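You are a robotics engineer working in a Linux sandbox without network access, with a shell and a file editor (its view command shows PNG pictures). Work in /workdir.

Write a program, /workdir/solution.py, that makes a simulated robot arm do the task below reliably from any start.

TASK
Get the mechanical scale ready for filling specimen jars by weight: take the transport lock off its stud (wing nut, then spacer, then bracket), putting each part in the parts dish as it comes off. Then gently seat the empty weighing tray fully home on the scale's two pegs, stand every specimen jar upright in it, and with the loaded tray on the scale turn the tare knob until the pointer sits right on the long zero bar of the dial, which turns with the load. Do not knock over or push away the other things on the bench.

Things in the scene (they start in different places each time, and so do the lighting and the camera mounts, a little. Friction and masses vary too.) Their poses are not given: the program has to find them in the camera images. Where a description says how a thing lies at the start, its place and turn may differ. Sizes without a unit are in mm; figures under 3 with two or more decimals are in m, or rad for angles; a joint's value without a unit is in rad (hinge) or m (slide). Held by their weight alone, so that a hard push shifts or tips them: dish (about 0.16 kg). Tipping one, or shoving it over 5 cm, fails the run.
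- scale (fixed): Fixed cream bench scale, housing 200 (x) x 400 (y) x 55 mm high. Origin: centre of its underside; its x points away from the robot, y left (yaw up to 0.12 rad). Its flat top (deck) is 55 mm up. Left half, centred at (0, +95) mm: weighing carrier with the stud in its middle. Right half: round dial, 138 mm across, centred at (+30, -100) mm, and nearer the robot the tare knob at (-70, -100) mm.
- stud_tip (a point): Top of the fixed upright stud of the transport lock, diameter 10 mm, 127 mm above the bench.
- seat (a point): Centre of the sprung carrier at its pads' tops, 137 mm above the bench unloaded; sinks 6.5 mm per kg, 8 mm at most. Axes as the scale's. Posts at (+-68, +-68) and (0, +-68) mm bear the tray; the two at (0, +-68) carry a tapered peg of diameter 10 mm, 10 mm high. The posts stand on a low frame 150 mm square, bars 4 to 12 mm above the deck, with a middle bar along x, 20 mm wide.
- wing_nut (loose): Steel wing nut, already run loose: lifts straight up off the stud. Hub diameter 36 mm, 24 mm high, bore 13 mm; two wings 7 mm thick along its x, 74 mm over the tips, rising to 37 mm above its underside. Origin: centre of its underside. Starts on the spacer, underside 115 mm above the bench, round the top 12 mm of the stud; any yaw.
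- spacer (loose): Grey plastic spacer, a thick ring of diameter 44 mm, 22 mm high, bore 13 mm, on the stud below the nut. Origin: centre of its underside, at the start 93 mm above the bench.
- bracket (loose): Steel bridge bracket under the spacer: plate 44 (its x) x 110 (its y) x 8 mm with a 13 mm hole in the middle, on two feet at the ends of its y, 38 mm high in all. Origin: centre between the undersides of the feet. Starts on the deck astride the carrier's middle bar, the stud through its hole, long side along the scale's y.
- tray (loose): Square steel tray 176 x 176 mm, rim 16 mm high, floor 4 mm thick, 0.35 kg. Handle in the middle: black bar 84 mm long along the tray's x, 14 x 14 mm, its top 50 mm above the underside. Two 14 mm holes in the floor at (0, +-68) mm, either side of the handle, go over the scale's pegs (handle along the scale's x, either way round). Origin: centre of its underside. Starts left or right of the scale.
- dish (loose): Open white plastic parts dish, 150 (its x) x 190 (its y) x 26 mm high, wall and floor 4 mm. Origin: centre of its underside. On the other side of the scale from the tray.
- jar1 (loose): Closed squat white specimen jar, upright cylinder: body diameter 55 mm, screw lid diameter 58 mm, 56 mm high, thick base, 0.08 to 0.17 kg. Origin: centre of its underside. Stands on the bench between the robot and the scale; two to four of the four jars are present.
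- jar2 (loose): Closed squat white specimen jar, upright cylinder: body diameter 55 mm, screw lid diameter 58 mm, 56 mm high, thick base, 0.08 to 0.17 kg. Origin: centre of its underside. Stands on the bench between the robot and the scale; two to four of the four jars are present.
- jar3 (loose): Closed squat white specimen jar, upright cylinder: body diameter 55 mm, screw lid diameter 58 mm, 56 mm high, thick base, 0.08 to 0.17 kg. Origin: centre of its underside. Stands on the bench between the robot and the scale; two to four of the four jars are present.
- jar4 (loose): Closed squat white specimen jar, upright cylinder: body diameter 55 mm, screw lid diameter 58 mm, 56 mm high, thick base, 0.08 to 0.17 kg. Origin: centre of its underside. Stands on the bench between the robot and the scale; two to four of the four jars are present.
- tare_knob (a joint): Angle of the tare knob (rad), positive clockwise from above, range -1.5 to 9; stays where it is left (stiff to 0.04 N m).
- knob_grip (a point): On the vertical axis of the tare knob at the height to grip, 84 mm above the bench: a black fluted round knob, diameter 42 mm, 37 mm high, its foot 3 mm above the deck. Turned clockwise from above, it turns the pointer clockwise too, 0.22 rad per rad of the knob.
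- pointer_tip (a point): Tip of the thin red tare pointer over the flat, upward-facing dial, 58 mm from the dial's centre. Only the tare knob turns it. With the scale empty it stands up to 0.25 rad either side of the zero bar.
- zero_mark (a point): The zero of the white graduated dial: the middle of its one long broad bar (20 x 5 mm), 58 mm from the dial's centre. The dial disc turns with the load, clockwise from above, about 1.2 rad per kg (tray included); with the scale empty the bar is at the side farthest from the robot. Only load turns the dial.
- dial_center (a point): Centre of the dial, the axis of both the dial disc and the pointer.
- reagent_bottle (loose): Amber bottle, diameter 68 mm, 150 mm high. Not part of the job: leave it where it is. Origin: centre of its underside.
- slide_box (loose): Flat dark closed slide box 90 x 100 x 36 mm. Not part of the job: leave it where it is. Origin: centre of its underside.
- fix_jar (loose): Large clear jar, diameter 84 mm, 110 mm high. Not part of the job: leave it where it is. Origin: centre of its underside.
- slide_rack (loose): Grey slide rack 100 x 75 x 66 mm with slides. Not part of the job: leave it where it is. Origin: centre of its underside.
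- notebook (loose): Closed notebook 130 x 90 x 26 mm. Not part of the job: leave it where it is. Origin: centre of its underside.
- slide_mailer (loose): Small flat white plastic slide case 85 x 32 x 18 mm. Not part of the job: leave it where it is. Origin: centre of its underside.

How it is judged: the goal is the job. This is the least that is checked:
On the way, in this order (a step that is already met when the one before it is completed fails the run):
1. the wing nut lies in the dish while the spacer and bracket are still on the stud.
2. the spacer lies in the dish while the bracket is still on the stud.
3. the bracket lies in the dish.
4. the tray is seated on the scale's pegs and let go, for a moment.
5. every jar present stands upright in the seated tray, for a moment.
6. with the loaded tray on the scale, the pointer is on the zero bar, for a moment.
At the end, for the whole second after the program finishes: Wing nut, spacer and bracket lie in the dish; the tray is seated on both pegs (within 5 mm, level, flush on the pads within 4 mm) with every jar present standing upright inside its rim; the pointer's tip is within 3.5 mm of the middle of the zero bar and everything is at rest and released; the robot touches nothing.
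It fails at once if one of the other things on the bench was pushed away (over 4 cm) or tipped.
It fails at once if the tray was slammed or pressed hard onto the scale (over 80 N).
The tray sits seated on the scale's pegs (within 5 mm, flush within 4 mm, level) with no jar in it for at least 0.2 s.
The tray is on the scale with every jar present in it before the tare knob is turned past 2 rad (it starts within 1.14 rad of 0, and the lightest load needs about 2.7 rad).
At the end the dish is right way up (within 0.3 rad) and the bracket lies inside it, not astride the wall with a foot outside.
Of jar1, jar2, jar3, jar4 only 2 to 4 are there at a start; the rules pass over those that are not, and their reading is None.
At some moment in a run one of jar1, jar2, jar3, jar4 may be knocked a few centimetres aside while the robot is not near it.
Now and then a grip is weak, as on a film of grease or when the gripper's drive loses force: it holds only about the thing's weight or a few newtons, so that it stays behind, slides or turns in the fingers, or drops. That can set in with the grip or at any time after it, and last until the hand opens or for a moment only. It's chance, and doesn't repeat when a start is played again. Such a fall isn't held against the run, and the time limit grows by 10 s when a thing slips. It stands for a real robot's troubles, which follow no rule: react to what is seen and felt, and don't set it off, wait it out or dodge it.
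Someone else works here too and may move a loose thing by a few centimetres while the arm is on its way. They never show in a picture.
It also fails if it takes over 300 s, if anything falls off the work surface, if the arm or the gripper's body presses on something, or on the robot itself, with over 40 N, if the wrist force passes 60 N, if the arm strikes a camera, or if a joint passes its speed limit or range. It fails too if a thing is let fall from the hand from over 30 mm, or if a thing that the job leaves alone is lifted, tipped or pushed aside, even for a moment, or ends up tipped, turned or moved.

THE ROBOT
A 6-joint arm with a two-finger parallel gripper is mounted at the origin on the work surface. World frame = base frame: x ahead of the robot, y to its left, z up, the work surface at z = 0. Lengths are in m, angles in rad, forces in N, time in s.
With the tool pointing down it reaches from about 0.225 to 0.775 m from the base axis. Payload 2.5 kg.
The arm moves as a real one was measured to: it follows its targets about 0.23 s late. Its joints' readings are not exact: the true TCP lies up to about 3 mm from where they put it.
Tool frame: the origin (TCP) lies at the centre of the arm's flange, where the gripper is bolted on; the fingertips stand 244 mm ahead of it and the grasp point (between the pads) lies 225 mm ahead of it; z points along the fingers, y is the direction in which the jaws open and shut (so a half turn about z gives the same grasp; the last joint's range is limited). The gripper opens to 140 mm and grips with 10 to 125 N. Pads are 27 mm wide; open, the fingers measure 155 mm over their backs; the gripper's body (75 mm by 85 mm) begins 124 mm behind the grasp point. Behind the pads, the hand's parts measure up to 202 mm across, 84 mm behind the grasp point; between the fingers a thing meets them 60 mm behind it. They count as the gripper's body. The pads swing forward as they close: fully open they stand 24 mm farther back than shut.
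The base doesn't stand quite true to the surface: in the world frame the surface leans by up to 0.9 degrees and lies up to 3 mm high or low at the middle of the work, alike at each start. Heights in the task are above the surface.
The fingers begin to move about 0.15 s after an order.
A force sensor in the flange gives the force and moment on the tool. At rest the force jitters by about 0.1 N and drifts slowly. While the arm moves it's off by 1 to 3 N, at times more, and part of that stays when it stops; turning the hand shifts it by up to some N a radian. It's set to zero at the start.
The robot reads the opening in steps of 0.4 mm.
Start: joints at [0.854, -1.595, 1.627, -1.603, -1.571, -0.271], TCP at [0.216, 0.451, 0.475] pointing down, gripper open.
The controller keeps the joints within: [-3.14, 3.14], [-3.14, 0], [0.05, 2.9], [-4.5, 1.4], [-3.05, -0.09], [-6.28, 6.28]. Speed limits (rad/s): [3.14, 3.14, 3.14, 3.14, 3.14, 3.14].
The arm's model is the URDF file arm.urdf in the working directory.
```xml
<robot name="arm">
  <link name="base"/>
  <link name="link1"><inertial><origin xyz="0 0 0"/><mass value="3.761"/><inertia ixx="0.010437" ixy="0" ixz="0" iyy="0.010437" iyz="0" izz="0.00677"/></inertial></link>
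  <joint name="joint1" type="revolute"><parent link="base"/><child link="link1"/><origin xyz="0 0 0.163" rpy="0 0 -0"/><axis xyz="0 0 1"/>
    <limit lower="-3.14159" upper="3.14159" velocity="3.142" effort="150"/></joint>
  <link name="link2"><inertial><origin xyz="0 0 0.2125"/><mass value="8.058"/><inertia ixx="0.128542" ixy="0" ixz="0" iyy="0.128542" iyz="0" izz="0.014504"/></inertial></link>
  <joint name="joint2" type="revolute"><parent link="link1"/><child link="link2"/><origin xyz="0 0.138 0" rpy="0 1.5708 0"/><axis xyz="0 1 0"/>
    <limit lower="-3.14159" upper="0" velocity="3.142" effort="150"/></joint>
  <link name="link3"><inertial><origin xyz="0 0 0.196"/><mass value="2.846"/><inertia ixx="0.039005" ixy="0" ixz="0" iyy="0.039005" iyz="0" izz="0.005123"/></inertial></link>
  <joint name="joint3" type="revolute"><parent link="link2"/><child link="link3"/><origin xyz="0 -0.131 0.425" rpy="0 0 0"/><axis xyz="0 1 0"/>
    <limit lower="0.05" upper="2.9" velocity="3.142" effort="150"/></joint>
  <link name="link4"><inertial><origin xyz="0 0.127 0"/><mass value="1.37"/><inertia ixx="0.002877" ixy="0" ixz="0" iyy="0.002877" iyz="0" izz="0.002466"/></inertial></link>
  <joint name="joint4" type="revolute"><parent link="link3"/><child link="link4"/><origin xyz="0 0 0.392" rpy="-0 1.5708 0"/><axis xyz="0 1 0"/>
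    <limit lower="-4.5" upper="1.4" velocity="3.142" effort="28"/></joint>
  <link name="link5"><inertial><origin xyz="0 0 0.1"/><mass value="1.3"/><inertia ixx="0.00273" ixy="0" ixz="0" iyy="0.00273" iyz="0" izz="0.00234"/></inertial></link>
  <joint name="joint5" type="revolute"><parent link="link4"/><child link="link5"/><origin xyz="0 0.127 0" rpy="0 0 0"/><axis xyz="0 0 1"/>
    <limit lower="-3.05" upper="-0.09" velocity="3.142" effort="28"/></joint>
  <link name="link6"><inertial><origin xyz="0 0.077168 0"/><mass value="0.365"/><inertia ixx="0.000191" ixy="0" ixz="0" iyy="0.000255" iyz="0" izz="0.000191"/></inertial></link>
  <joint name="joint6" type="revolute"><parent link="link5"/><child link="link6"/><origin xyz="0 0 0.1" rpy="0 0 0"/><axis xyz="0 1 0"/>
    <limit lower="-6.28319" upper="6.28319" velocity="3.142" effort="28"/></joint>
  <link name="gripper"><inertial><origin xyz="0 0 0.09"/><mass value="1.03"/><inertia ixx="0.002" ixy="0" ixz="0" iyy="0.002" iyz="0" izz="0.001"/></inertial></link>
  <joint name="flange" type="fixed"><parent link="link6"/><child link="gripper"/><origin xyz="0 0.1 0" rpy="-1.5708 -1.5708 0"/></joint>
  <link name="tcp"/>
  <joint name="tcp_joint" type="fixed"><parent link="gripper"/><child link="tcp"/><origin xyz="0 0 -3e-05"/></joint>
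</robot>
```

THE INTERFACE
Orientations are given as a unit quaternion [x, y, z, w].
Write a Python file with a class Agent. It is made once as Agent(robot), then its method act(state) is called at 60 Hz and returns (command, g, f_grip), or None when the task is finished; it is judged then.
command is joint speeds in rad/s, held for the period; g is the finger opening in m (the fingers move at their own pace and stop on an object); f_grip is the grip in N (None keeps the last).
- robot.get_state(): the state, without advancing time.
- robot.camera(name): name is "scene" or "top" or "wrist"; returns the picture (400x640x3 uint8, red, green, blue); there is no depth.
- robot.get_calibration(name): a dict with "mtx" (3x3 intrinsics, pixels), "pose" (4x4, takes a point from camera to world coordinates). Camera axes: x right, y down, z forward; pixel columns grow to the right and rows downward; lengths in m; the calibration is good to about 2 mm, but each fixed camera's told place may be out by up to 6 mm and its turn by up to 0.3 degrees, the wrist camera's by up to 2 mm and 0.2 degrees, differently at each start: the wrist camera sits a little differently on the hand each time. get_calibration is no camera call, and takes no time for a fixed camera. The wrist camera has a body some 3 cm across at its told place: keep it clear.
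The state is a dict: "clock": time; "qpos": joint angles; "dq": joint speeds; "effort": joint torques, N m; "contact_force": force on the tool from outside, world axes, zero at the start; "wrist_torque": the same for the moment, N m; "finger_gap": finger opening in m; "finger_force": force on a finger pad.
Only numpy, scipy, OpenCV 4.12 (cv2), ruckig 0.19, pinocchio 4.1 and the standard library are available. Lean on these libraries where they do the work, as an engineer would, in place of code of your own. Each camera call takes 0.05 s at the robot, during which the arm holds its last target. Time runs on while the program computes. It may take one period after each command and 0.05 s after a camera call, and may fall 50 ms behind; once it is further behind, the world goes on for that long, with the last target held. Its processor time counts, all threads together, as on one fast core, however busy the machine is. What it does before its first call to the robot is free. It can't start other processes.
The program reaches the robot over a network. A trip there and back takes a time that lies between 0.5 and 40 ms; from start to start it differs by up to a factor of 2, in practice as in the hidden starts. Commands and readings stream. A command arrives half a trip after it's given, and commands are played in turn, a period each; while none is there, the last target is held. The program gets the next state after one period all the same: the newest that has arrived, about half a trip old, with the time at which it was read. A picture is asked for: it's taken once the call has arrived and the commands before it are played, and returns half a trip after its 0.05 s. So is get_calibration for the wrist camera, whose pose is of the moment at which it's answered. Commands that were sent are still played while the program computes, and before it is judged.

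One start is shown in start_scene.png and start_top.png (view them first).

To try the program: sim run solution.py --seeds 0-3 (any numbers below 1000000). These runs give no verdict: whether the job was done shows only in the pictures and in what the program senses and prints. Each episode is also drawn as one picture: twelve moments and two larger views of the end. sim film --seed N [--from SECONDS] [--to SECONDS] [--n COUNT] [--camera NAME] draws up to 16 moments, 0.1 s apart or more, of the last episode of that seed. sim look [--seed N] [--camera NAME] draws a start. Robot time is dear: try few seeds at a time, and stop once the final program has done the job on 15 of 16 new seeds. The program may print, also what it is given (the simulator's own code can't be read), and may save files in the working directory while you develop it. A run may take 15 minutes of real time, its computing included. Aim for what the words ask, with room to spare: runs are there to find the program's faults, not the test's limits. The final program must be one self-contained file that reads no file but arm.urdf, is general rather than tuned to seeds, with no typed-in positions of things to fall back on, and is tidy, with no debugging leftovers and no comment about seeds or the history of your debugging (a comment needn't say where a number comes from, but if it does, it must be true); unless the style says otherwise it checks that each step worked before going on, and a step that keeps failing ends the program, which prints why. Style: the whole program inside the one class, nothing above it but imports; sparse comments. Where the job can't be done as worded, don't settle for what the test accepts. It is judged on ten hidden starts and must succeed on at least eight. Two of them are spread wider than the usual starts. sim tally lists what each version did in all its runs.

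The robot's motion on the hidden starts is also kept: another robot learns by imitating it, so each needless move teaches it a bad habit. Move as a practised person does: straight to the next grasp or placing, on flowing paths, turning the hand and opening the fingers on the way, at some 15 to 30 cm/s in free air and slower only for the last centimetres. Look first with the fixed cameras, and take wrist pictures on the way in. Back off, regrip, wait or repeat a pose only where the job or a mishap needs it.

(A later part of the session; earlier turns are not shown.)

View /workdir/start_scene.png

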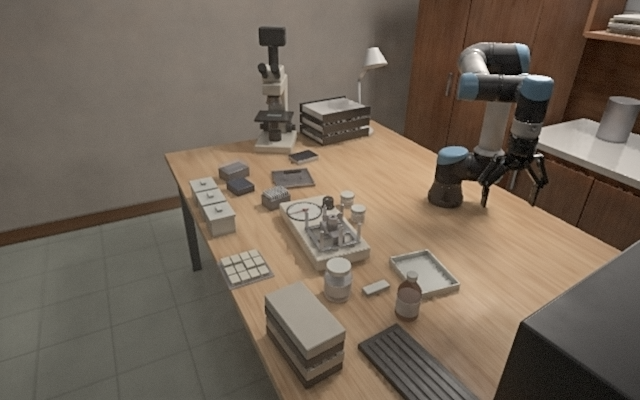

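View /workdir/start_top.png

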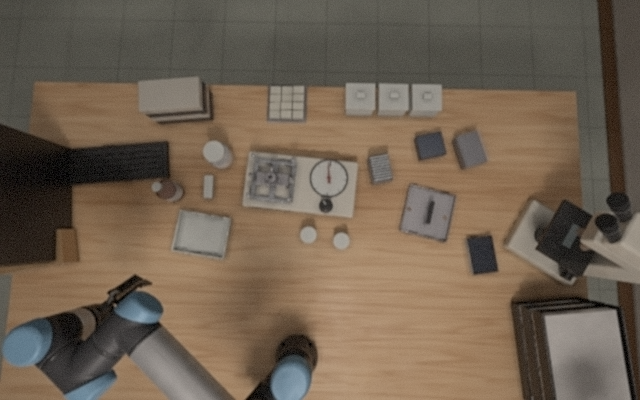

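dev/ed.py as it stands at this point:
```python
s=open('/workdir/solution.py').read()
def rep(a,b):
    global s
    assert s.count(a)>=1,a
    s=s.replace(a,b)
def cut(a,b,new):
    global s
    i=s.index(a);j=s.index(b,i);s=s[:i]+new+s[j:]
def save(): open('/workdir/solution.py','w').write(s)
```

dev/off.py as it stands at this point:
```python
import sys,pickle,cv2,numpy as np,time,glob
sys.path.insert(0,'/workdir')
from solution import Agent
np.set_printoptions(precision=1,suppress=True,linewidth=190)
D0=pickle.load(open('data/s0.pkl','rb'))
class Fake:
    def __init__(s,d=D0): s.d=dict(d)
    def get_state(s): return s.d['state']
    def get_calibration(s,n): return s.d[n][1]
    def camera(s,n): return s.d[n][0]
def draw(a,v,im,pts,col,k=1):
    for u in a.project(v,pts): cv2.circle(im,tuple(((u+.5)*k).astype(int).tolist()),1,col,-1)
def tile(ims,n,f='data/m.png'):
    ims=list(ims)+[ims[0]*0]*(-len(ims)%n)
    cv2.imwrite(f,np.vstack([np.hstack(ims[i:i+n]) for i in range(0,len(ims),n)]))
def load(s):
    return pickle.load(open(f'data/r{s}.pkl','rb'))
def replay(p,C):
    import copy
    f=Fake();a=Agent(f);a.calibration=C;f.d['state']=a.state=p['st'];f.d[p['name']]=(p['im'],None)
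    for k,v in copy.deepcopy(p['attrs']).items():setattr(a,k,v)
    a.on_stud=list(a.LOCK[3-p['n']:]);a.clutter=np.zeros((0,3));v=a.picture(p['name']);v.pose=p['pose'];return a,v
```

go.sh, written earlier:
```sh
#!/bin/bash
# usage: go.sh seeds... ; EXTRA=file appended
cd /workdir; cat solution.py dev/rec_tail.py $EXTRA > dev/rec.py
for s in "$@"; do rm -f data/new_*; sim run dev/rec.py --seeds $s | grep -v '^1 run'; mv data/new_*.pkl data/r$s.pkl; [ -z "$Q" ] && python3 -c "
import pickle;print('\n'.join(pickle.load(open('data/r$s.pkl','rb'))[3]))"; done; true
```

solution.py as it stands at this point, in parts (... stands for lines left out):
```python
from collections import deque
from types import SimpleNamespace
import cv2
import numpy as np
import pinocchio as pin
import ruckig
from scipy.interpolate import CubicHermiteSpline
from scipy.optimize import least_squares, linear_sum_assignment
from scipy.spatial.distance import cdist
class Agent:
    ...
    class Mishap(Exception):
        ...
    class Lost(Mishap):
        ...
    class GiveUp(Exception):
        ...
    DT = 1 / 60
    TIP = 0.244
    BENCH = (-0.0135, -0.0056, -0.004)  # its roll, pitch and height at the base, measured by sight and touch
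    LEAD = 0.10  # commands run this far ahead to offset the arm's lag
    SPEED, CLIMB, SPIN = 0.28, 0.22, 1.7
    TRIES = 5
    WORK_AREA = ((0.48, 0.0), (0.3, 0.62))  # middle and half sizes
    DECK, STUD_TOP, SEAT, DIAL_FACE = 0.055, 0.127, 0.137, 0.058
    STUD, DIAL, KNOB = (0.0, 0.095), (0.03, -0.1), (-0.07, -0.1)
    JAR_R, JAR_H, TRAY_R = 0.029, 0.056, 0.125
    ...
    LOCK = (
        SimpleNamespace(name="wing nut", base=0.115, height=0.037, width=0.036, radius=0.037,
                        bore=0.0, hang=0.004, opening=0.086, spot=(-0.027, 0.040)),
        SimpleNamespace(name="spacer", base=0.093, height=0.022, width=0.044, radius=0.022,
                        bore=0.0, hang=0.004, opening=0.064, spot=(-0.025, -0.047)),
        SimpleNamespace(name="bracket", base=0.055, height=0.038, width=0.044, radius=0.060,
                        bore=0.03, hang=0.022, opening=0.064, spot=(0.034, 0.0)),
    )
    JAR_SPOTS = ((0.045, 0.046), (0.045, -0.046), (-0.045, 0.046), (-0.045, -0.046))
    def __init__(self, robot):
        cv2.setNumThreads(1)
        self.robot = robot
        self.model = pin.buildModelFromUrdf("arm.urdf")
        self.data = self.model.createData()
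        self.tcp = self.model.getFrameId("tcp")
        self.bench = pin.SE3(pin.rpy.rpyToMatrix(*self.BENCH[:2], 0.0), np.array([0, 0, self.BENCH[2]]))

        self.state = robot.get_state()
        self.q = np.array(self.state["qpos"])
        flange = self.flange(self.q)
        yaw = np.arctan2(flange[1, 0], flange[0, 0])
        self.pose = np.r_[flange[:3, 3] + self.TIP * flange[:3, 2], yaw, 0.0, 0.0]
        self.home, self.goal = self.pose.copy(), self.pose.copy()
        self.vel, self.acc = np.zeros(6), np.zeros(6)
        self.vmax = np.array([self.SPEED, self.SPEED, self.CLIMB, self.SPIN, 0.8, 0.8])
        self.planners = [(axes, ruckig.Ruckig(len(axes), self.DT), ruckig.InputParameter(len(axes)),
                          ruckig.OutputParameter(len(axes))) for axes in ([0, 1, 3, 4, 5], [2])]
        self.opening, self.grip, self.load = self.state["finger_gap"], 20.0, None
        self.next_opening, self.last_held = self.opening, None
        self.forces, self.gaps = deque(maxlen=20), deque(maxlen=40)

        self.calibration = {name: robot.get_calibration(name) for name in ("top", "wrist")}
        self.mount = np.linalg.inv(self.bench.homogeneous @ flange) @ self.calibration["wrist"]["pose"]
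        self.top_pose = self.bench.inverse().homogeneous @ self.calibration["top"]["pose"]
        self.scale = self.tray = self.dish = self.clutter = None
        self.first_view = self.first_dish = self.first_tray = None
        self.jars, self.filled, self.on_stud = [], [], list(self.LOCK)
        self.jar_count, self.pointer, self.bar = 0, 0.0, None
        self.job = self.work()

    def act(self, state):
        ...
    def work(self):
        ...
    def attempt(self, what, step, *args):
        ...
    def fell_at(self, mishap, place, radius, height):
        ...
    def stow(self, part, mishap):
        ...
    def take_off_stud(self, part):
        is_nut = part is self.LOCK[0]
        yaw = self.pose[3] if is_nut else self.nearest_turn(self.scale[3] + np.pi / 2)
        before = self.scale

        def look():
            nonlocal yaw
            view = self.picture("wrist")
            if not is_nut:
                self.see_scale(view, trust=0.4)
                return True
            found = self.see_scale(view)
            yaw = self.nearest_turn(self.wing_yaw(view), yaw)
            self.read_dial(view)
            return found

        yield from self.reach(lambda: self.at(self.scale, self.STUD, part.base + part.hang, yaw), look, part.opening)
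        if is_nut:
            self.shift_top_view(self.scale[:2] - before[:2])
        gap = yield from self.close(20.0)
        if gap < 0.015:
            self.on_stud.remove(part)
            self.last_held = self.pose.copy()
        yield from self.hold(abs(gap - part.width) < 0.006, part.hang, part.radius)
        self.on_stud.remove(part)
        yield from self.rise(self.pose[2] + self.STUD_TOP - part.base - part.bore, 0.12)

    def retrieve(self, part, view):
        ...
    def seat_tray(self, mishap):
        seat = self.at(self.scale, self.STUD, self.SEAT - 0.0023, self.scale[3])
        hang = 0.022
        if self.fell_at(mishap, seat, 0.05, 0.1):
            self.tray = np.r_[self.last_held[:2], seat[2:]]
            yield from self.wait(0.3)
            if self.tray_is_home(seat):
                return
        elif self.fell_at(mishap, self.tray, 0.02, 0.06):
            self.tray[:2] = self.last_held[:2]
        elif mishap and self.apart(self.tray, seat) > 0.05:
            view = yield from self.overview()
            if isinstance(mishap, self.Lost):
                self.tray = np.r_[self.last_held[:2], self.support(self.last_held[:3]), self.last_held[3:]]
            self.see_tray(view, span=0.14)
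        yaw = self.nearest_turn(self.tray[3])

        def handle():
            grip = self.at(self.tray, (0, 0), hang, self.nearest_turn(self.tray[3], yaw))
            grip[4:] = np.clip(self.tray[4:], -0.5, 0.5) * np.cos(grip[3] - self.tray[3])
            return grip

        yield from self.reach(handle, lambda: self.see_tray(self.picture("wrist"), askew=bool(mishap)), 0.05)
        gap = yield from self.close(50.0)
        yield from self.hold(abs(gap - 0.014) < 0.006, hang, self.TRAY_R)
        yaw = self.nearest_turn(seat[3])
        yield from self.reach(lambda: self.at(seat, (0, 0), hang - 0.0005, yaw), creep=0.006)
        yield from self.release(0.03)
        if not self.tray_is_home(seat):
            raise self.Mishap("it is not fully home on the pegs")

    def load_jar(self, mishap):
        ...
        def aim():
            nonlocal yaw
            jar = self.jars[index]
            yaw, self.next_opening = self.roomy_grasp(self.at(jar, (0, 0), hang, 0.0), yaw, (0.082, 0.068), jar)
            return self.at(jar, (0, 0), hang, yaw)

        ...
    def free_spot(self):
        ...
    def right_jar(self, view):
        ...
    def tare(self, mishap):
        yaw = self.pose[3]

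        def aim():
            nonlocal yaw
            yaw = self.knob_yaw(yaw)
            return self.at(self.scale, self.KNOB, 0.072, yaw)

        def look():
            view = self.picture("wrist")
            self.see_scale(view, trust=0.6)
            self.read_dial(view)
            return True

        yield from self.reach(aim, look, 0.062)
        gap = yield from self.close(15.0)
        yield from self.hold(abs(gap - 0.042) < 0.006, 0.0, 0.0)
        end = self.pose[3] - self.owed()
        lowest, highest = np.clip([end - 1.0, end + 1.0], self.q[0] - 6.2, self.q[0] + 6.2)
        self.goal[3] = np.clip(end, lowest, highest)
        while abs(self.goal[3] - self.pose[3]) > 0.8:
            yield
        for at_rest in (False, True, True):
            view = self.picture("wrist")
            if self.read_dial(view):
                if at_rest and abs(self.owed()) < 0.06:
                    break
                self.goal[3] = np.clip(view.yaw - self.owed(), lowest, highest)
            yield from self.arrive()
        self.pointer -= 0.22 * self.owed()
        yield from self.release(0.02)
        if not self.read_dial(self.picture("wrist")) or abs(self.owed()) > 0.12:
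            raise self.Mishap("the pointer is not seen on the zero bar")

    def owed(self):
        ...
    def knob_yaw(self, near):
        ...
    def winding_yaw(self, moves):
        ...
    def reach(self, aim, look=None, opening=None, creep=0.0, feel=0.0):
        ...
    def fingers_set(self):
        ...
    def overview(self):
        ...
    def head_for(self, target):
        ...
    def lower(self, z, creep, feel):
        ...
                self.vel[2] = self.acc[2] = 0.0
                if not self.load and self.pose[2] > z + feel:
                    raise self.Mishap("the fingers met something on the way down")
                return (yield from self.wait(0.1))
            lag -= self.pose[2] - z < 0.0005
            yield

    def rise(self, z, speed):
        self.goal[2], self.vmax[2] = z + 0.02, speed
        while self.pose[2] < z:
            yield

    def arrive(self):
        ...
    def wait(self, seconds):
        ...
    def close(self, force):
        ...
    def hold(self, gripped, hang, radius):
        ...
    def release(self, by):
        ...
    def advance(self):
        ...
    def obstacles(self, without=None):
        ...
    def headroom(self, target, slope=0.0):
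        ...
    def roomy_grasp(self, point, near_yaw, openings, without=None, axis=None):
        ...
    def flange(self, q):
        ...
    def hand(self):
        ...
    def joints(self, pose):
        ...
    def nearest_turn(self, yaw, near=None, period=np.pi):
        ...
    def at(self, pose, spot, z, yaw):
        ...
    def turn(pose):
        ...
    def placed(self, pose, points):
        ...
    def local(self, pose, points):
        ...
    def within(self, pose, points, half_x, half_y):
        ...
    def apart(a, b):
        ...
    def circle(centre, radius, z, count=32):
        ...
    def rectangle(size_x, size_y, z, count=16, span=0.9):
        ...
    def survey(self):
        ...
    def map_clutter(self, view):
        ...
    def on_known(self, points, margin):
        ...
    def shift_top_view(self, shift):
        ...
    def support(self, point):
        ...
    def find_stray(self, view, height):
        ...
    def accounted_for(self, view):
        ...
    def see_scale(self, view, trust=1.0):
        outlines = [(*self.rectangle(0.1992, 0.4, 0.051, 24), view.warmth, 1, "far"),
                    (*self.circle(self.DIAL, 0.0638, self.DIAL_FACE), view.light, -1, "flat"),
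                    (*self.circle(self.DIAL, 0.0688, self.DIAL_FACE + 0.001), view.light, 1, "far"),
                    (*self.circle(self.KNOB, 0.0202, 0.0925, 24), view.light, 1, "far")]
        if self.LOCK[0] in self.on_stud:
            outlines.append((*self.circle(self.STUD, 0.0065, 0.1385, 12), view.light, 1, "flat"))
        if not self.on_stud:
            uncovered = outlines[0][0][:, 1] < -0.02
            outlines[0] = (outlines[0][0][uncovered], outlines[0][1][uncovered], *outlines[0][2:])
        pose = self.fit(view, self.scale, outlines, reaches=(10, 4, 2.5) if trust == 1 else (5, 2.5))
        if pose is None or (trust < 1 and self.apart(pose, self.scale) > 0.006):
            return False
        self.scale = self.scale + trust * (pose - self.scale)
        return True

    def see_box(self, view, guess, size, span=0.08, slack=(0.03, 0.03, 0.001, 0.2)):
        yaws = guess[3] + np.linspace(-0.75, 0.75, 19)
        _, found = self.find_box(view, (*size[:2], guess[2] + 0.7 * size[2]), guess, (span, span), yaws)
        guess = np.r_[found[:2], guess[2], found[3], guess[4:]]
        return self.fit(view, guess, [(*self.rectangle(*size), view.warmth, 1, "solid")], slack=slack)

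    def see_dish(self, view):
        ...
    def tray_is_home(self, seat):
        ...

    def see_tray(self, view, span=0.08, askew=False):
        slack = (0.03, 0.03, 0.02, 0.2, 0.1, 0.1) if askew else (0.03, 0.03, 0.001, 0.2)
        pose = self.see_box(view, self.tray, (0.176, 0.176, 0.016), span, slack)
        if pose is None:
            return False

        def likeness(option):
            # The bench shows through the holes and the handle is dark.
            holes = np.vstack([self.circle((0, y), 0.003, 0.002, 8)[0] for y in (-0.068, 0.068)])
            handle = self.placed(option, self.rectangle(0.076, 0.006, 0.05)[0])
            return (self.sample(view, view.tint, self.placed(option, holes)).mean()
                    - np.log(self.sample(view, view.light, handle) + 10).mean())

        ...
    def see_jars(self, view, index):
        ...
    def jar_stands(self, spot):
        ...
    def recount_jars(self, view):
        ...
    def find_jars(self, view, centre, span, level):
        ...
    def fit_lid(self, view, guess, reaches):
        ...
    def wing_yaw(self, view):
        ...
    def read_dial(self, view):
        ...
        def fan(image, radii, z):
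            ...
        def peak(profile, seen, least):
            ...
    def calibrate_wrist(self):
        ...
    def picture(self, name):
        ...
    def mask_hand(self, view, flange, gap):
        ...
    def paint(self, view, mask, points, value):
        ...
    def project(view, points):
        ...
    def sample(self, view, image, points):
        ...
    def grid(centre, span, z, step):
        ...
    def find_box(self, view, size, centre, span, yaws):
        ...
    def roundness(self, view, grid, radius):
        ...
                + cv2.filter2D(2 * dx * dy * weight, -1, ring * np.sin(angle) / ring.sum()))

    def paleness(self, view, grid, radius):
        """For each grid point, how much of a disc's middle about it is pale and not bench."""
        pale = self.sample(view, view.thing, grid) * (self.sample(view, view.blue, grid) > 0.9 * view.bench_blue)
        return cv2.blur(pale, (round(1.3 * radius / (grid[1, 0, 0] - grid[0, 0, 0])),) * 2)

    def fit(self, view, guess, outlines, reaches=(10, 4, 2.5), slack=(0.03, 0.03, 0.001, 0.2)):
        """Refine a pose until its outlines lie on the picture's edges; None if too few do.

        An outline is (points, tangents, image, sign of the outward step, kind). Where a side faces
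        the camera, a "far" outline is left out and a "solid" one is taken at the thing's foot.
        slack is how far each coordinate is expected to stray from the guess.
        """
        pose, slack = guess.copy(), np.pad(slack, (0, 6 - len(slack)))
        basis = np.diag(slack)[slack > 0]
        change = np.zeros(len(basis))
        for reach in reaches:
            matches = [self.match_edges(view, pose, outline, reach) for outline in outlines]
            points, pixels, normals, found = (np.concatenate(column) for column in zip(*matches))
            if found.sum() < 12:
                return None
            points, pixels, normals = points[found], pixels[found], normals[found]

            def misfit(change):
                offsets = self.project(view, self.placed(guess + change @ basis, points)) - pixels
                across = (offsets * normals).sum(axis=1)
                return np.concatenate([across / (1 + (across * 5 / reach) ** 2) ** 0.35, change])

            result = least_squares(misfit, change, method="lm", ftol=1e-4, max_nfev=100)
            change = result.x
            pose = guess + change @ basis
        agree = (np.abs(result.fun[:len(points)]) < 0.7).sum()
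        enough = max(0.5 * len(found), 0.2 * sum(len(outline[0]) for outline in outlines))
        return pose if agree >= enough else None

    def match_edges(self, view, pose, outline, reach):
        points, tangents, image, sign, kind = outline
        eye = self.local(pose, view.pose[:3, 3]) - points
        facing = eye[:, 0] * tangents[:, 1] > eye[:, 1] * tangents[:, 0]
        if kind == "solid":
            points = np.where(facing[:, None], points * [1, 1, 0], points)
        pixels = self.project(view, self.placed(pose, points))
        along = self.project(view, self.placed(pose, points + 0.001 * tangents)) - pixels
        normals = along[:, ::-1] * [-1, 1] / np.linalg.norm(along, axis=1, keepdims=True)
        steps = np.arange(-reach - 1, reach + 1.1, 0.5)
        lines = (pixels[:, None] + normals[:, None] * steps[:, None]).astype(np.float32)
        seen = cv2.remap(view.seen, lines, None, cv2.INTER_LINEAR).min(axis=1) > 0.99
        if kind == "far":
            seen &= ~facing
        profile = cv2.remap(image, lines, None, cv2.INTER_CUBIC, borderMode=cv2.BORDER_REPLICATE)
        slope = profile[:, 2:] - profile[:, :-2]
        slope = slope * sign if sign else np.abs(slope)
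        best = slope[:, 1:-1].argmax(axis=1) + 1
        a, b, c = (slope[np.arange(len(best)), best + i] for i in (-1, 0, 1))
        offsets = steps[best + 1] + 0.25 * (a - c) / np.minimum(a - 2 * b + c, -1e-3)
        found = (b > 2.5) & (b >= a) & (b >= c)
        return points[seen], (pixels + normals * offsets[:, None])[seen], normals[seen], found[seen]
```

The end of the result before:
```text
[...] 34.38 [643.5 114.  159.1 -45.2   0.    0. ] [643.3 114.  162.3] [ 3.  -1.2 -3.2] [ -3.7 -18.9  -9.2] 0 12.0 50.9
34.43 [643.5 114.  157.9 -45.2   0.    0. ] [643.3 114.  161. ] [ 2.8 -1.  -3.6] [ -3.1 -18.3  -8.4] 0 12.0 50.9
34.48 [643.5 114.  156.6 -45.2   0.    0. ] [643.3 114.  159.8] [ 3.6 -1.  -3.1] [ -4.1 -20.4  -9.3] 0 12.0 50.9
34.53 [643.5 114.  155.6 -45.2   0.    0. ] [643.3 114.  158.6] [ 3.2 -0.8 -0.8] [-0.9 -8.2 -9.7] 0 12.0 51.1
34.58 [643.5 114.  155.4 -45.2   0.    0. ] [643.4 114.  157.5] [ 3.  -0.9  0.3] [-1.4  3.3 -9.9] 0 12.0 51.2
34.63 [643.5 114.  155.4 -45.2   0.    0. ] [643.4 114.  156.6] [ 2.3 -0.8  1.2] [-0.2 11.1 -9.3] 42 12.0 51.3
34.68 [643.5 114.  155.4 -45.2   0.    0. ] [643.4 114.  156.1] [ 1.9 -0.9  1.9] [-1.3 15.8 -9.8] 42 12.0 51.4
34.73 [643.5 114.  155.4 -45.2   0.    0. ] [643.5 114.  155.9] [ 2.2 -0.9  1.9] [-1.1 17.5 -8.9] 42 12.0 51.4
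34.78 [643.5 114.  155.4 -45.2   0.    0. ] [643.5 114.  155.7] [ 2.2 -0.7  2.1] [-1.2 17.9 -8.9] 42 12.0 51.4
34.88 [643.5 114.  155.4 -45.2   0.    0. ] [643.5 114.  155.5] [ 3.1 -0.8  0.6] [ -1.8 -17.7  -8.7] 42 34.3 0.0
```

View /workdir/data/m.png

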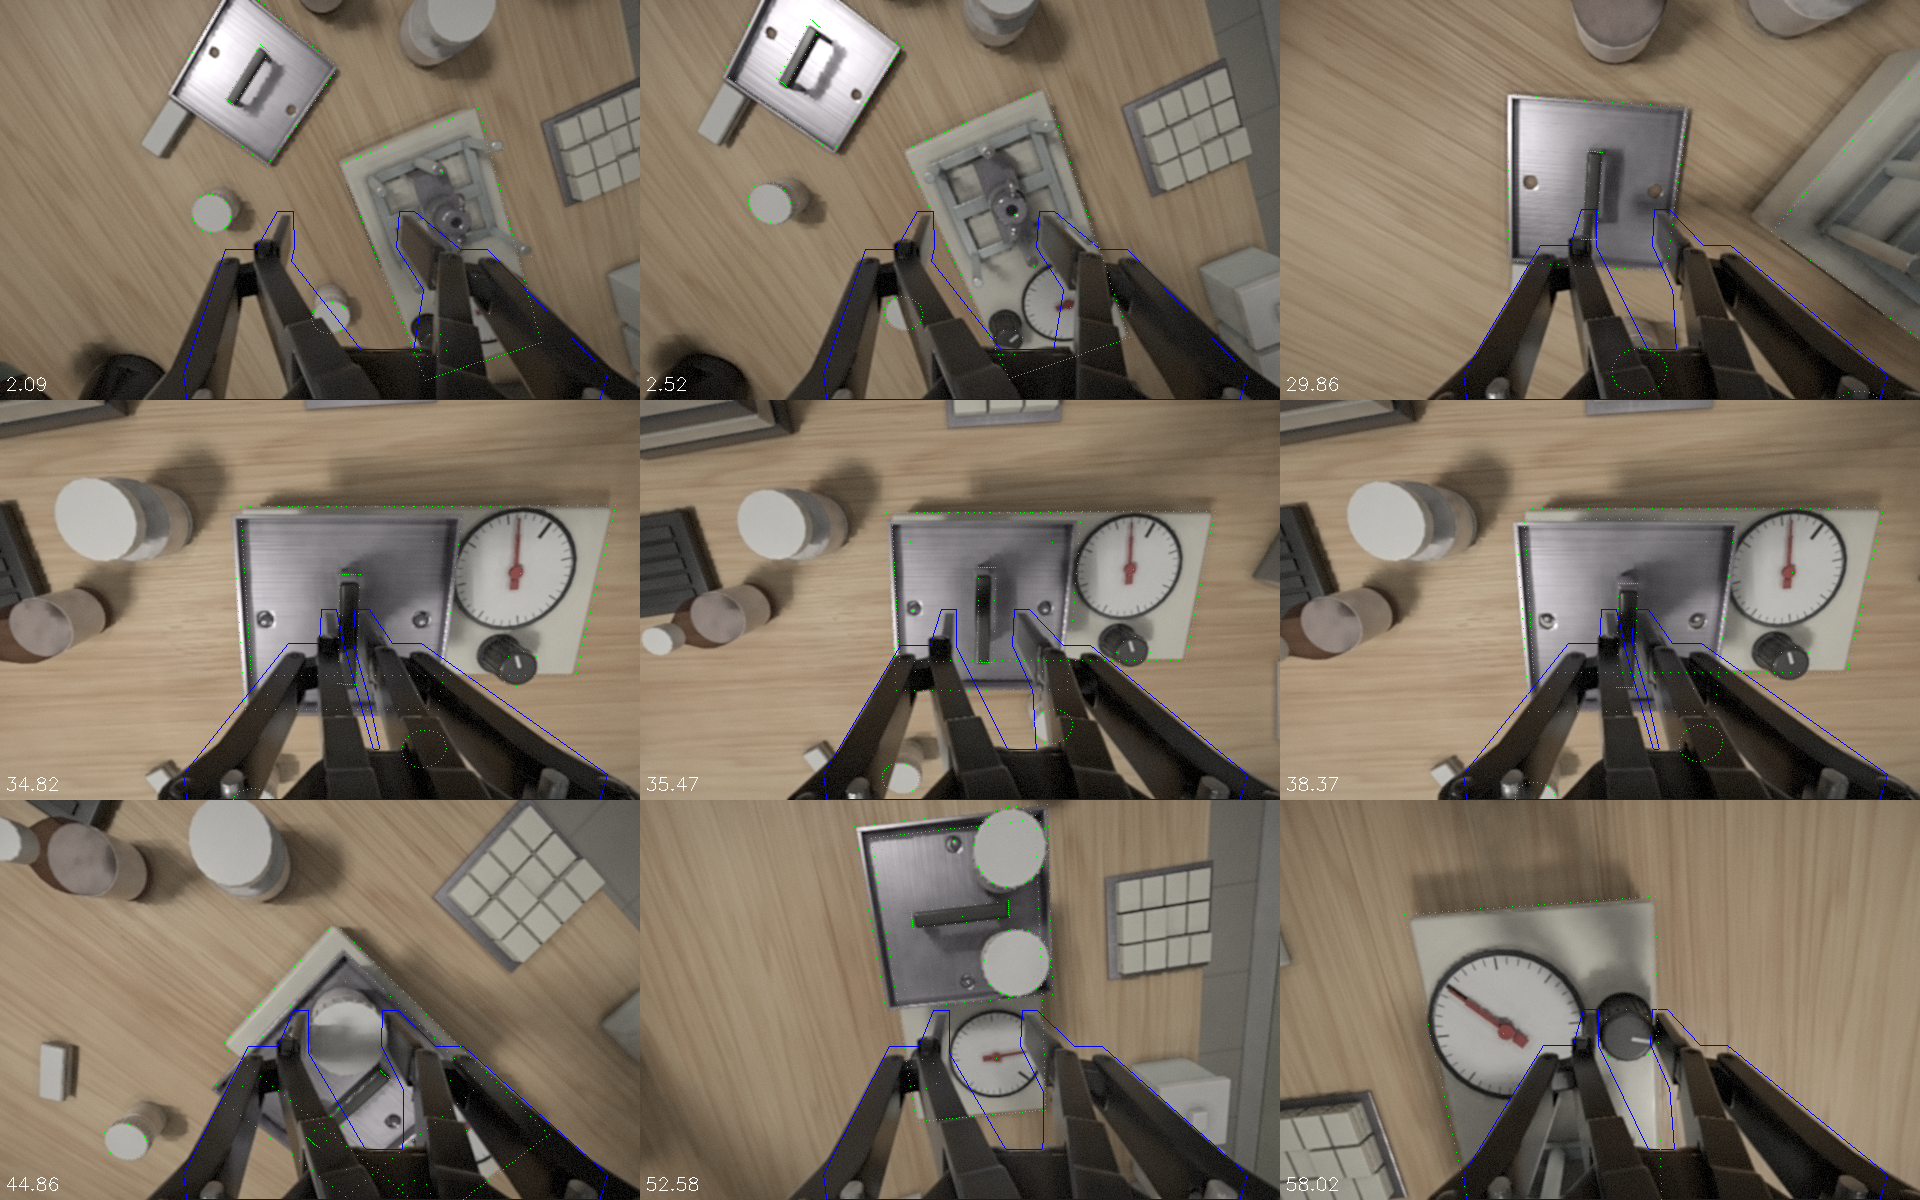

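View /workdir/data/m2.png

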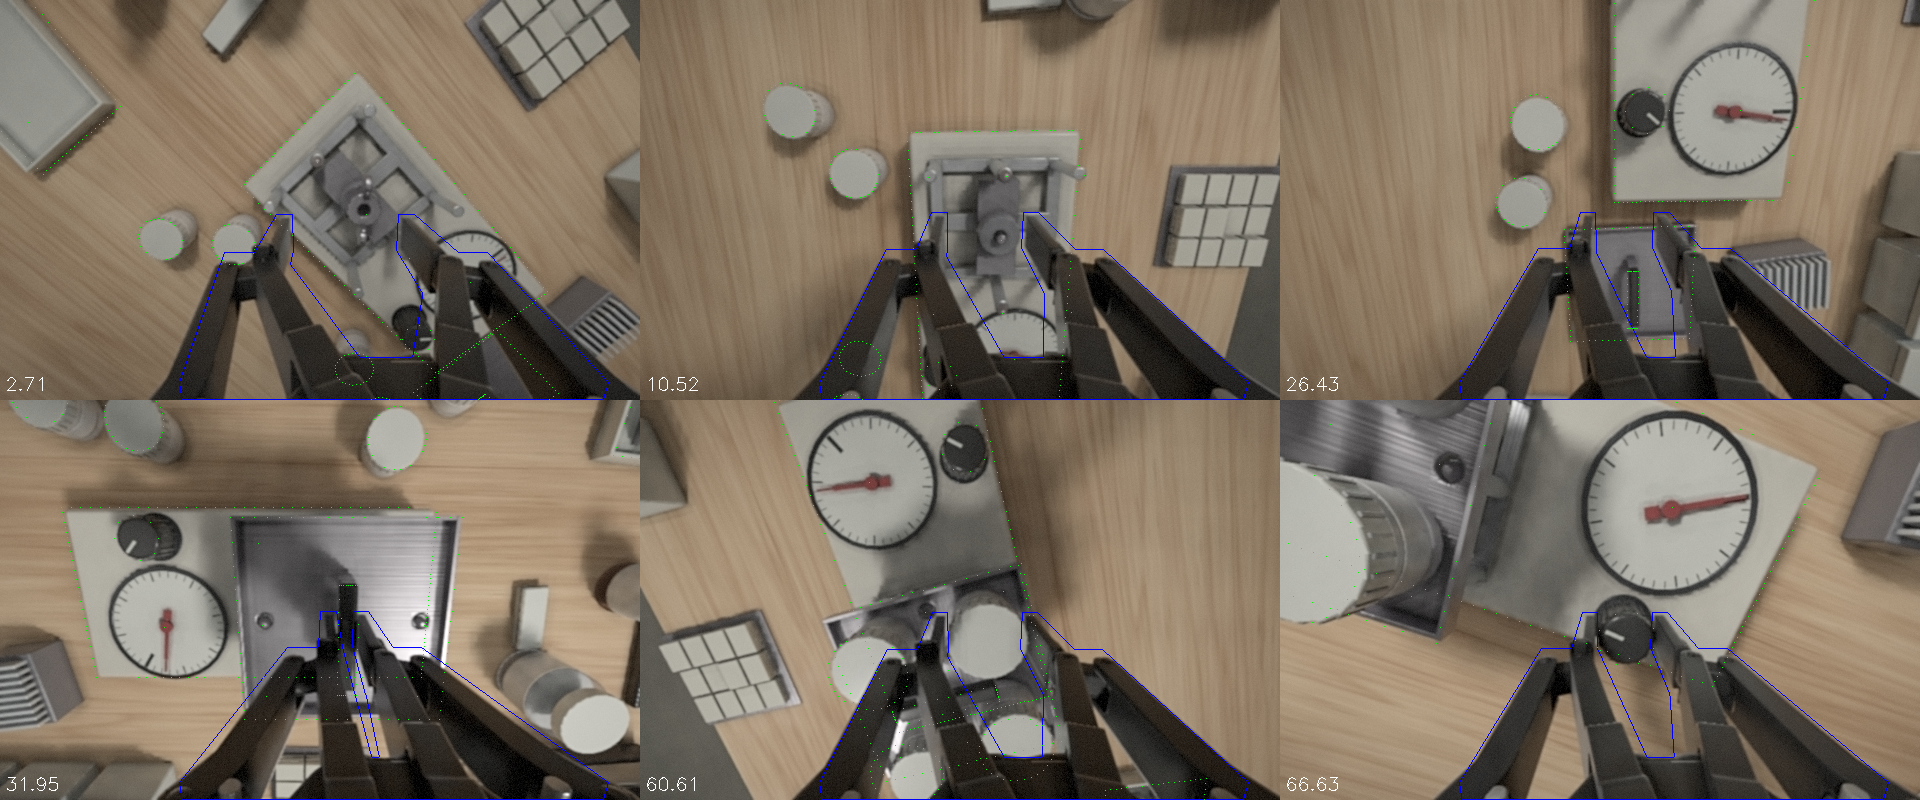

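```bash
cd /workdir/dev; python3 - <<'E'
from ed import *
cut("    def see_box","        def likeness",'''    def see_box(self, view, guess, size, span=0.08, slack=(0.03, 0.03, 0.001, 0.2), more=()):
        yaws = guess[3] + np.linspace(-0.75, 0.75, 19)
        _, found = self.find_box(view, (*size[:2], guess[2] + 0.7 * size[2]), guess, (span, span), yaws)
        guess = np.r_[found[:2], guess[2], found[3], guess[4:]]
        return self.fit(view, guess, [(*self.rectangle(*size), view.warmth, 1, "solid"), *more], slack=slack, need=20)

    def see_dish(self, view):
        pose = self.see_box(view, self.dish * [1, 1, 0, 1, 1, 1], (0.15, 0.19, 0.026))
        if pose is not None:
            self.dish = pose
        return pose is not None

    def against_deck(self, view):
        """The same view with only steel counting as a thing, the cream deck as background."""
        steel = np.clip((self.deck_tint - 0.16 - view.tint) / 0.14, -1, 1)
        return SimpleNamespace(**{**vars(view), "thing": steel * view.seen, "warmth": -10 * steel})

    def tray_walls(self, view):
        return [(*self.rectangle(0.170, 0.170, 0.016), view.light, 1, "far"),
                (*self.rectangle(0.170, 0.170, 0.004), view.light, -1, "far")]

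    def tray_is_home(self, seat):
        view = self.against_deck(self.picture("wrist"))
        outlines = [(*self.rectangle(0.176, 0.176, 0.016), view.warmth, 1, "solid"), *self.tray_walls(view)]
        pose = self.fit(view, seat, outlines, (6, 3, 2), slack=(0.01, 0.01, 0.005, 0.05), need=25)
        if pose is None or self.apart(pose, seat) > 0.004 or abs(pose[2] - seat[2]) > 0.005:
            return False
        self.tray = np.r_[pose[:2], seat[2:]]
        return True

    def see_tray(self, view, span=0.08, askew=False):
        if self.tray[2] > 0.03:
            view = self.against_deck(view)
        freedom = {"slack": (0.03, 0.03, 0.01, 0.2, 0.05, 0.05), "more": self.tray_walls(view)} if askew else {}
        pose = self.see_box(view, self.tray, (0.176, 0.176, 0.016), span, **freedom)
        if pose is None:
            return False

''')
rep("reaches=(10, 4, 2.5) if trust == 1 else (5, 2.5))","(10, 4, 2.5) if trust == 1 else (5, 2.5), need=28)")
rep('''        self.scale = self.scale + trust * (pose - self.scale)
''','''        self.scale = self.scale + trust * (pose - self.scale)
        if self.on_stud:
            margin = self.placed(pose, self.rectangle(0.175, 0.375, self.DECK)[0])
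            self.deck_tint = float(np.median(self.sample(view, view.tint, margin)[self.sample(view, view.seen, margin) > 0.99]))
''')
rep("self.first_dish = self.first_tray = None","self.first_dish = self.first_tray = self.deck_tint = None")
rep("reaches=(10, 4, 2.5), slack=(0.03, 0.03, 0.001, 0.2)):","reaches=(10, 4, 2.5), slack=(0.03, 0.03, 0.001, 0.2), need=12):")
rep("if found.sum() < 12:","if found.sum() < need:")
cut("        agree = (np.abs","    def match_edges",'''        agreeing = normals[np.abs(result.fun[:len(points)]) < 0.7]
        pinned = np.linalg.eigvalsh(agreeing.T @ agreeing)[0] > need / 8
        return pose if pinned and len(agreeing) >= max(need, 0.45 * len(found)) else None

''')
rep('''        yield from self.release(0.03)
        if not''','''        yield from self.release(0.03)
        self.tray = seat + [0, 0, 0.005, 0, 0, 0]
        if not''')
rep("hang - 0.0005, yaw)","hang, yaw)")
rep('''        while abs(self.goal[3] - self.pose[3]) > 0.8:
            yield
''','''        while abs(self.goal[3] - self.pose[3]) > 0.8:
            self.give_way()
            yield
''')
rep('''    def rise(self''','''    def give_way(self):
        """Yield to a sideways push on the fingers, which the moment shows with less drift than the force."""
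        push = np.cross([0, 0, 1], self.state["wrist_torque"])[:2] / self.TIP
        self.goal[:2] += 1e-4 * self.DT * (push - np.clip(push, -2, 2))

    def rise(self''')
save()
E
cd ..; cat > dev/t_home.py <<'E'
from off import *
out=[]
for s in sys.argv[1:]:
  L,P,C,T=load(s)
  for p in P[2:]:
    a,v=replay(p,C)
    if p['n'] and a.apart(a.pose,a.scale)<.15 and a.see_scale(v):dt=a.deck_tint
    tt=f"{p['st']['clock']:.2f} "
    if any(l.startswith(tt+'tray_is_home') for l in T):
        a.deck_tint=dt;seat=a.at(a.scale,a.STUD,.1347,a.scale[3]);a.picture=lambda n:v;f=a.fit
        def g(*x,**k):
            r=f(*x,**k);print('  ',None if r is None else (r-seat)*1e3,end='');return r
        a.fit=g;print(s,tt,dt)
        for d in ([0,0,0],[.002,.002,0],[.007,0,-.008],[0,.007,-.008]):print(d,a.tray_is_home(seat+np.r_[d,0,0,0]))
        out.append(cv2.cvtColor((a.against_deck(v).thing*127+128).astype('u1'),8))
    if any(l.startswith(tt+'see_tray') for l in T):
        a.deck_tint=dt;print(a.see_tray(v,askew=True),a.tray*1e3)
tile(out,3)
E
python3 dev/t_home.py 3 5
```

View /workdir/data/m.png

```text
False [ 543.3 -350.9    0.1 1612.2   -0.     0. ]
True [ 541.9 -350.6    4.9 1628.   -63.6    8.6]
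3 31.95  0.22432686388492584
   [ 0.4  0.3 -2.8  0.   0.   0. ][0, 0, 0] True
   [ 0.4  0.3 -2.8 -0.3  0.   0. ][0.002, 0.002, 0] True
   [ 0.7  0.3 -3.1 -2.2  0.   0. ][0.007, 0, -0.008] False
   [ 0.1  1.9 -6.7 -3.2  0.   0. ][0, 0.007, -0.008] False
True [484.9 383.7  -1.  493.8  -0.5  11.5]
True [485.1 384.1  -1.7 490.5   9.6   2.4]
5 34.82  0.258691668510437
   [ 0.2 -0.3 -1.5 -1.5  0.   0. ][0, 0, 0] True
   [ 0.2 -0.3 -1.6 -1.5  0.   0. ][0.002, 0.002, 0] True
   [ 9.8 -0.8 -1.6  0.9  0.   0. ][0.007, 0, -0.008] False
   None[0, 0.007, -0.008] False
True [644.2 113.7 130.9 -44.9 -20.6  -9.2]
True [644.  113.6 130.7 -45.6 -20.  -10.4]
5 38.37  0.258691668510437
   [-4.1 -0.1  2.6 10.4  0.   0. ][0, 0, 0] False
   [-1.1 -0.1  2.4 14.2  0.   0. ][0.002, 0.002, 0] True
   [10.1 -0.3  1.4 11.4  0.   0. ][0.007, 0, -0.008] False
   [-3.7  3.3 -9.9 14.5  0.   0. ][0, 0.007, -0.008] False
```

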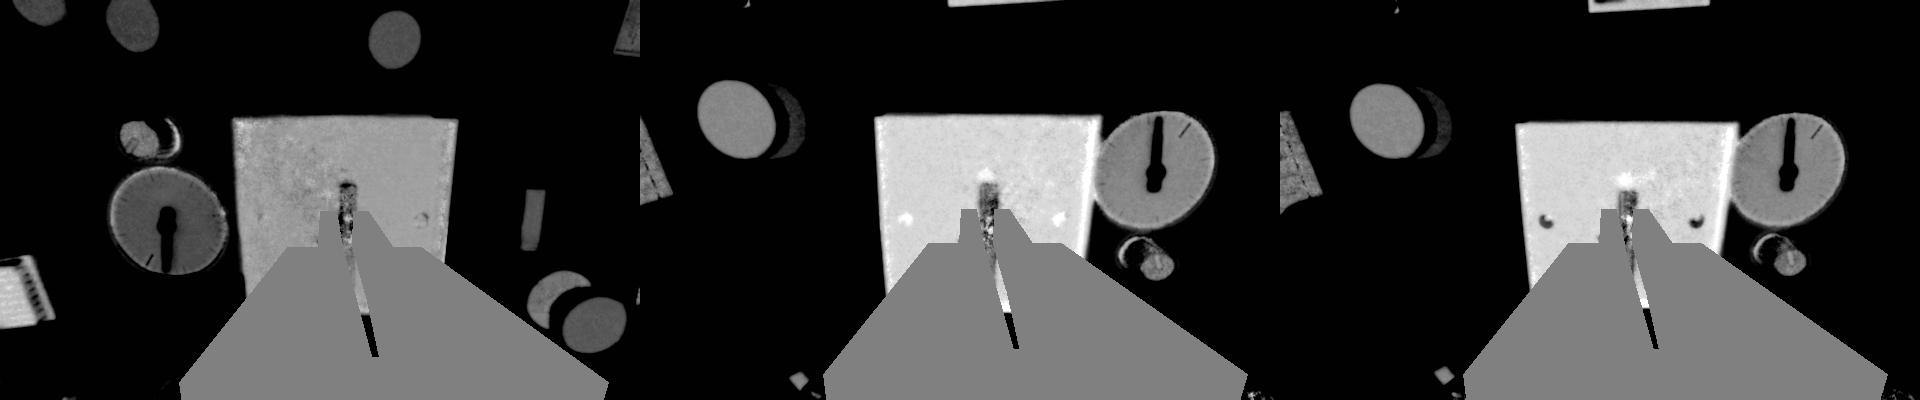

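```bash
cd /workdir/dev; python3 - <<'E'
from ed import *
rep("or abs(pose[2] - seat[2]) > 0.005:","or not -0.008 < pose[2] - seat[2] < 0.004:")
cut('        freedom = {',"        if pose is None:",'''        size, pose = (0.176, 0.176, 0.016), None
        if askew:
            pose = self.see_box(view, self.tray, size, span, (0.03, 0.03, 0.01, 0.2, 0.05, 0.05), self.tray_walls(view))
        if pose is None or np.abs(pose[4:]).max() < 0.08:
            pose = self.see_box(view, self.tray * [1, 1, 1, 1, 0, 0], size, span)
''')
save()
E
cat > inj.py <<'E'

def _hook(s,r):
    s.inj=getattr(s,'inj',0);s.todo=getattr(s,'todo',list(DROPS))
    if s.load and s.todo and not s.inj:
        s.load.p0=getattr(s.load,'p0',s.hand());rad,d,h=s.todo[0]
        if s.load.radius==rad and not hasattr(s.load,'done') and s.apart(s.hand(),s.load.p0)>=d and s.hand()[2]-s.load.p0[2]>=h:
            s.load.done=1;s.todo.pop(0);s.inj=10;s.gi=s.state['finger_gap']+.005;s.say('DROP',rad,s.hand()*1e3)
    if s.inj: s.inj-=1;return r[0],s.gi,r[2]
    return r
Agent.hook=_hook
E
echo "DROPS=[(.037,.12,-1),(.022,.27,-1),(.06,.36,-1),(.125,0,.04),(.029,.02,0),(.029,.10,0)]" > d1.py; EXTRA="dev/inj.py dev/d1.py" ./go.sh 4 | grep -v 'see_scale\|see_dish\|rise\|read_dial'
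```

```text
seed 4: ran (99.39 s, 1.15 s of it while the program computed)
  peaks (forces smoothed over 0.04 s; joint_speed as a share of its limit): {'wrist_N': 15.16, 'joint_speed': 0.52}
  printed:
    Mishap while moving the wing nut to the dish: it slipped out of the fingers
    Mishap while moving the spacer to the dish: it slipped out of the fingers
    Mishap while moving the bracket to the dish: it slipped out of the fingers
    Mishap while seating the tray: it slipped out of the fingers
    Mishap while loading a jar: it slipped out of the fingers
    Mishap while loading a jar: the wrist camera does not find what it is after
    Mishap while loading a jar: the fingers closed to 69 mm
    Mishap while loading a jar: the fingers closed to 67 mm
    Mishap while loading a jar: the fingers closed to 65 mm
    Stopped: loading a jar failed 5 times
seed 4 drawn, picture: /workdir/pics/film_9_4.png
0.00 see_tray True [ 468.2  367.8   -0.  2890.5   -0.     0. ] 20ms
0.00 calibrate_wrist [ 80.9 -20.3  19.2] 26ms
2.16 wing_yaw 1.6057029118347832 12ms
2.83 wing_yaw 1.4660765716752369 12ms
3.94   lower None at [653.6  95.6 120.3] yaw 1.47 gap 86.2 ff 0.0 dF [-0.5  0.2  0.3] max [1.3 1.6 2.9]
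4.39   close 0.033516 at [653.7  95.6 118.5] yaw 1.47 gap 33.5 ff 20.8 dF [ 0.1 -0.3  2.6] max [1.  0.9 3. ]
5.54 DROP 0.037 [604.9 -16.7 186.3]
9.34   lower None at [226.2 436.6 240.1] yaw 1.58 gap 0.0 ff 0.0 dF [-0.3  1.2  0.6] max [0.9 1.3 0.6]
9.49 see_tray True [ 473.9  369.8   -0.1 2890.9    0.     0. ] 23ms
9.49 find_stray 325 [ 634.3 -121.9   76.6] 27ms
14.18   lower None at [ 634.3 -121.9   63.3] yaw 0.44 gap 75.8 ff 0.0 dF [ 0.4  0.5 -1.4] max [1.4 2.4 2.2]
14.56   close 0.039501 at [ 634.1 -121.9   62.9] yaw 0.44 gap 39.5 ff 26.8 dF [-8.3  1.4 11.7] max [10.1  6.1 18.6]
18.12   lower None at [ 417.7 -446.3   10.6] yaw 1.66 gap 39.1 ff 30.2 dF [-1.3  3.7 16.4] max [ 1.9  3.7 17.4]
21.85   lower None at [653.1  95.4  98.3] yaw 1.48 gap 63.8 ff 0.0 dF [-0.1  0.8  0.1] max [1.2 1.6 2.1]
22.17   close 0.041895 at [653.2  95.4  96.3] yaw 1.48 gap 41.9 ff 20.6 dF [0.6 0.  3.7] max [ 5.4  0.6 19.5]
24.02 DROP 0.022 [ 562.8 -159.1  186. ]
28.33   lower None at [225.4 435.9 240.2] yaw 1.62 gap 0.0 ff 0.0 dF [ 0.6 -1.7  0.8] max [0.9 1.7 0.8]
28.48 see_tray True [ 473.9  369.3   -0.1 2894.3    0.     0. ] 16ms
28.48 find_stray 136 [ 410.4 -244.5   13.2] 28ms
33.15   lower None at [ 410.3 -244.5    6.1] yaw 1.62 gap 84.2 ff 0.0 dF [ 0.5  0.9 -0.7] max [1.5 1.5 2.5]
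33.55   close 0.042294 at [ 410.6 -244.7    5.3] yaw 1.62 gap 42.3 ff 29.3 dF [-0.3  1.1  4.8] max [ 1.8  3.1 10.2]
36.86   lower None at [ 426.4 -530.2    8.8] yaw 1.66 gap 42.3 ff 29.6 dF [ 0.6  0.4 -0.5] max [1.6 1.4 1.7]
41.04   lower None at [652.9  95.3  79.8] yaw 1.48 gap 63.8 ff 0.0 dF [-0.5 -0.3 -0.1] max [1.3 1.9 2.4]
41.36   close 0.043092 at [653.1  95.3  76.3] yaw 1.48 gap 43.1 ff 20.6 dF [-0.4  0.   3.1] max [ 2.1  0.6 14.6]
43.83 DROP 0.06 [ 551.5 -252.1  203.7]
48.44   lower None at [225.2 435.9 240.2] yaw 1.65 gap 0.0 ff 0.0 dF [0.8 1.3 0.5] max [1.2 1.6 0.8]
48.59 see_tray True [ 474.   369.2   -0.2 2895.8    0.     0. ] 20ms
48.59 find_stray 622 [ 533.5 -347.6   22.8] 28ms
53.73   lower None at [ 533.5 -347.6    6.1] yaw 1.82 gap 84.2 ff 0.0 dF [-0.1 -0.1 -2. ] max [1.7 1.9 2.5]
54.11   close 0.045486 at [ 533.7 -347.8    5.3] yaw 1.82 gap 45.5 ff 27.6 dF [-0.4  0.2  2.1] max [ 1.7  2.2 13.7]
56.96   lower None at [ 482.  -476.6    9.5] yaw 1.66 gap 45.5 ff 27.7 dF [0.6 0.5 0. ] max [1.4 1.5 2.4]
60.49 see_tray True [ 470.1  367.8   -0.7 2907.     0.     0. ] 19ms
60.91 see_tray True [ 470.7  368.5   -0.2 2907.6    0.     0. ] 17ms
61.72   lower None at [470.7 368.5  24.5] yaw 2.91 gap 49.9 ff 0.0 dF [ 0.9 -0.3  1.1] max [1.6 1.9 1.8]
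62.10   close 0.01197 at [470.9 368.6  22.2] yaw 2.91 gap 12.0 ff 51.3 dF [-0.4  1.3  4.7] max [ 4.8  2.2 12.3]
62.58 DROP 0.125 [470.9 368.6  64.8]
64.27   lower None at [228.9 441.7 240.2] yaw 2.91 gap 0.0 ff 0.0 dF [-2.3  0.6 -0.7] max [2.3 0.6 0.8]
64.42 see_tray True [ 474.2  364.8    3.7 2892.3    0.     0. ] 23ms
65.36 see_tray True [ 474.4  366.3    3.6 2910.4    0.     0. ] 44ms
65.81 see_tray True [ 473.5  366.4    3.  2912.2    0.     0. ] 48ms
66.75   lower None at [473.5 366.4  27.7] yaw 2.91 gap 49.9 ff 0.0 dF [-0.6  0.4  0.4] max [1.3 1.2 1.5]
67.13   close 0.011571 at [473.7 366.5  25.3] yaw 2.91 gap 11.6 ff 51.4 dF [-0.  -0.7  3.9] max [1.4 1.  7.5]
70.70   lower None at [653.9  95.4 157.4] yaw 3.05 gap 11.6 ff 51.5 dF [8.  2.4 7.9] max [8.2 3.5 7.9]
70.88 tray_is_home True [651.9  94.9 127.9 -92.1   0.    0. ] 19ms
71.87 see_jars True [ 451.5 -179.7    0. ] [442.8 116.7  -0.1] [ 432.  -515.5    3.9] 8ms
72.68 see_jars True [ 451.5 -179.7    0. ] [441.5 118.   -0. ] [ 432.  -515.5    3.9] 8ms
73.53   lower None at [441.6 118.   31.7] yaw 3.05 gap 82.2 ff 0.0 dF [ 0.4 -0.  -0.4] max [1.7 1.3 1.5]
73.87   close 0.057057 at [441.8 118.1  28.4] yaw 3.05 gap 57.1 ff 19.7 dF [-2.1 -0.3  6.9] max [ 3.7  0.7 12.2]
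75.02 DROP 0.029 [463.3 119.5 216.8]
78.42   lower None at [221.4 444.8 242.9] yaw 3.30 gap 0.0 ff 0.0 dF [-0.7  0.  -1.4] max [1.5 1.4 1.6]
80.03 see_jars True [ 451.4 -179.8    0. ] [185.2  25.   -0. ] [ 432.5 -517.1    4. ] 4ms
80.47 see_jars False [ 451.4 -179.8    0. ] [185.2  25.   -0. ] [ 432.5 -517.1    4. ] 8ms
80.69 see_jars False [ 451.4 -179.8    0. ] [185.2  25.   -0. ] [ 432.5 -517.1    4. ] 7ms
80.91 see_jars False [ 451.4 -179.8    0. ] [185.2  25.   -0. ] [ 432.5 -517.1    4. ] 8ms
82.83   lower None at [216.8 433.9 240.6] yaw 3.30 gap 82.2 ff 0.0 dF [-0.1  0.7  0.8] max [0.6 0.7 0.8]
84.43 see_jars True [ 451.5 -179.8    0. ] [185.3  25.5  -0. ] [ 432.3 -516.3    3.9] 8ms
84.88 see_jars True [ 451.5 -179.8    0. ] [182.4  23.5  -0. ] [ 432.3 -516.3    3.9] 8ms
85.82   lower None at [182.4  23.4  30.4] yaw 3.29 gap 82.2 ff 0.0 dF [ 0.3  0.2 -0.8] max [0.7 1.3 1.4]
86.12   close 0.069027 at [182.6  23.4  28.4] yaw 3.29 gap 69.0 ff 17.3 dF [-1.8  2.1  9.7] max [ 1.8  4.2 12.8]
88.50   lower None at [216.7 433.1 240.7] yaw 3.29 gap 89.0 ff 0.0 dF [ 0.1 -0.5  0.2] max [0.8 0.9 0.8]
90.11 see_jars True [ 451.4 -179.8    0. ] [188.8  25.6  -0. ] [ 431.9 -517.     3.9] 8ms
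90.56 see_jars True [ 451.4 -179.8    0. ] [184.4  22.9  -0. ] [ 431.9 -517.     3.9] 6ms
91.53   lower None at [184.5  22.8  30.2] yaw 3.29 gap 82.2 ff 0.0 dF [0.5 0.8 0.2] max [1.3 1.9 2.1]
91.83   close 0.067032 at [184.7  22.8  28.3] yaw 3.29 gap 67.0 ff 17.6 dF [-1.3  1.5  8.1] max [ 2.4  6.2 10. ]
94.21   lower None at [216.8 432.9 240.7] yaw 3.29 gap 87.0 ff 0.0 dF [ 0.7 -0.1 -1.3] max [0.7 0.5 1.3]
95.81 see_jars True [ 451.6 -179.8    0. ] [191.1  25.1  -0. ] [ 432.  -516.7    3.9] 4ms
96.26 see_jars True [ 451.6 -179.8    0. ] [185.5  21.8  -0. ] [ 432.  -516.7    3.9] 8ms
97.24   lower None at [185.6  21.7  30.2] yaw 3.29 gap 82.2 ff 0.0 dF [-0.6  0.5  0. ] max [1.3 1.4 1.7]
97.54   close 0.065436 at [185.8  21.7  28.4] yaw 3.29 gap 65.4 ff 17.8 dF [-0.6  0.9  7.2] max [ 0.7  4.2 10.6]
97.92   arrive None at [185.5  21.8  28. ] yaw 3.29 gap 85.4 ff 0.0 dF [ 0.7 -1.4 -7.5] max [1.  1.7 7.9]
```

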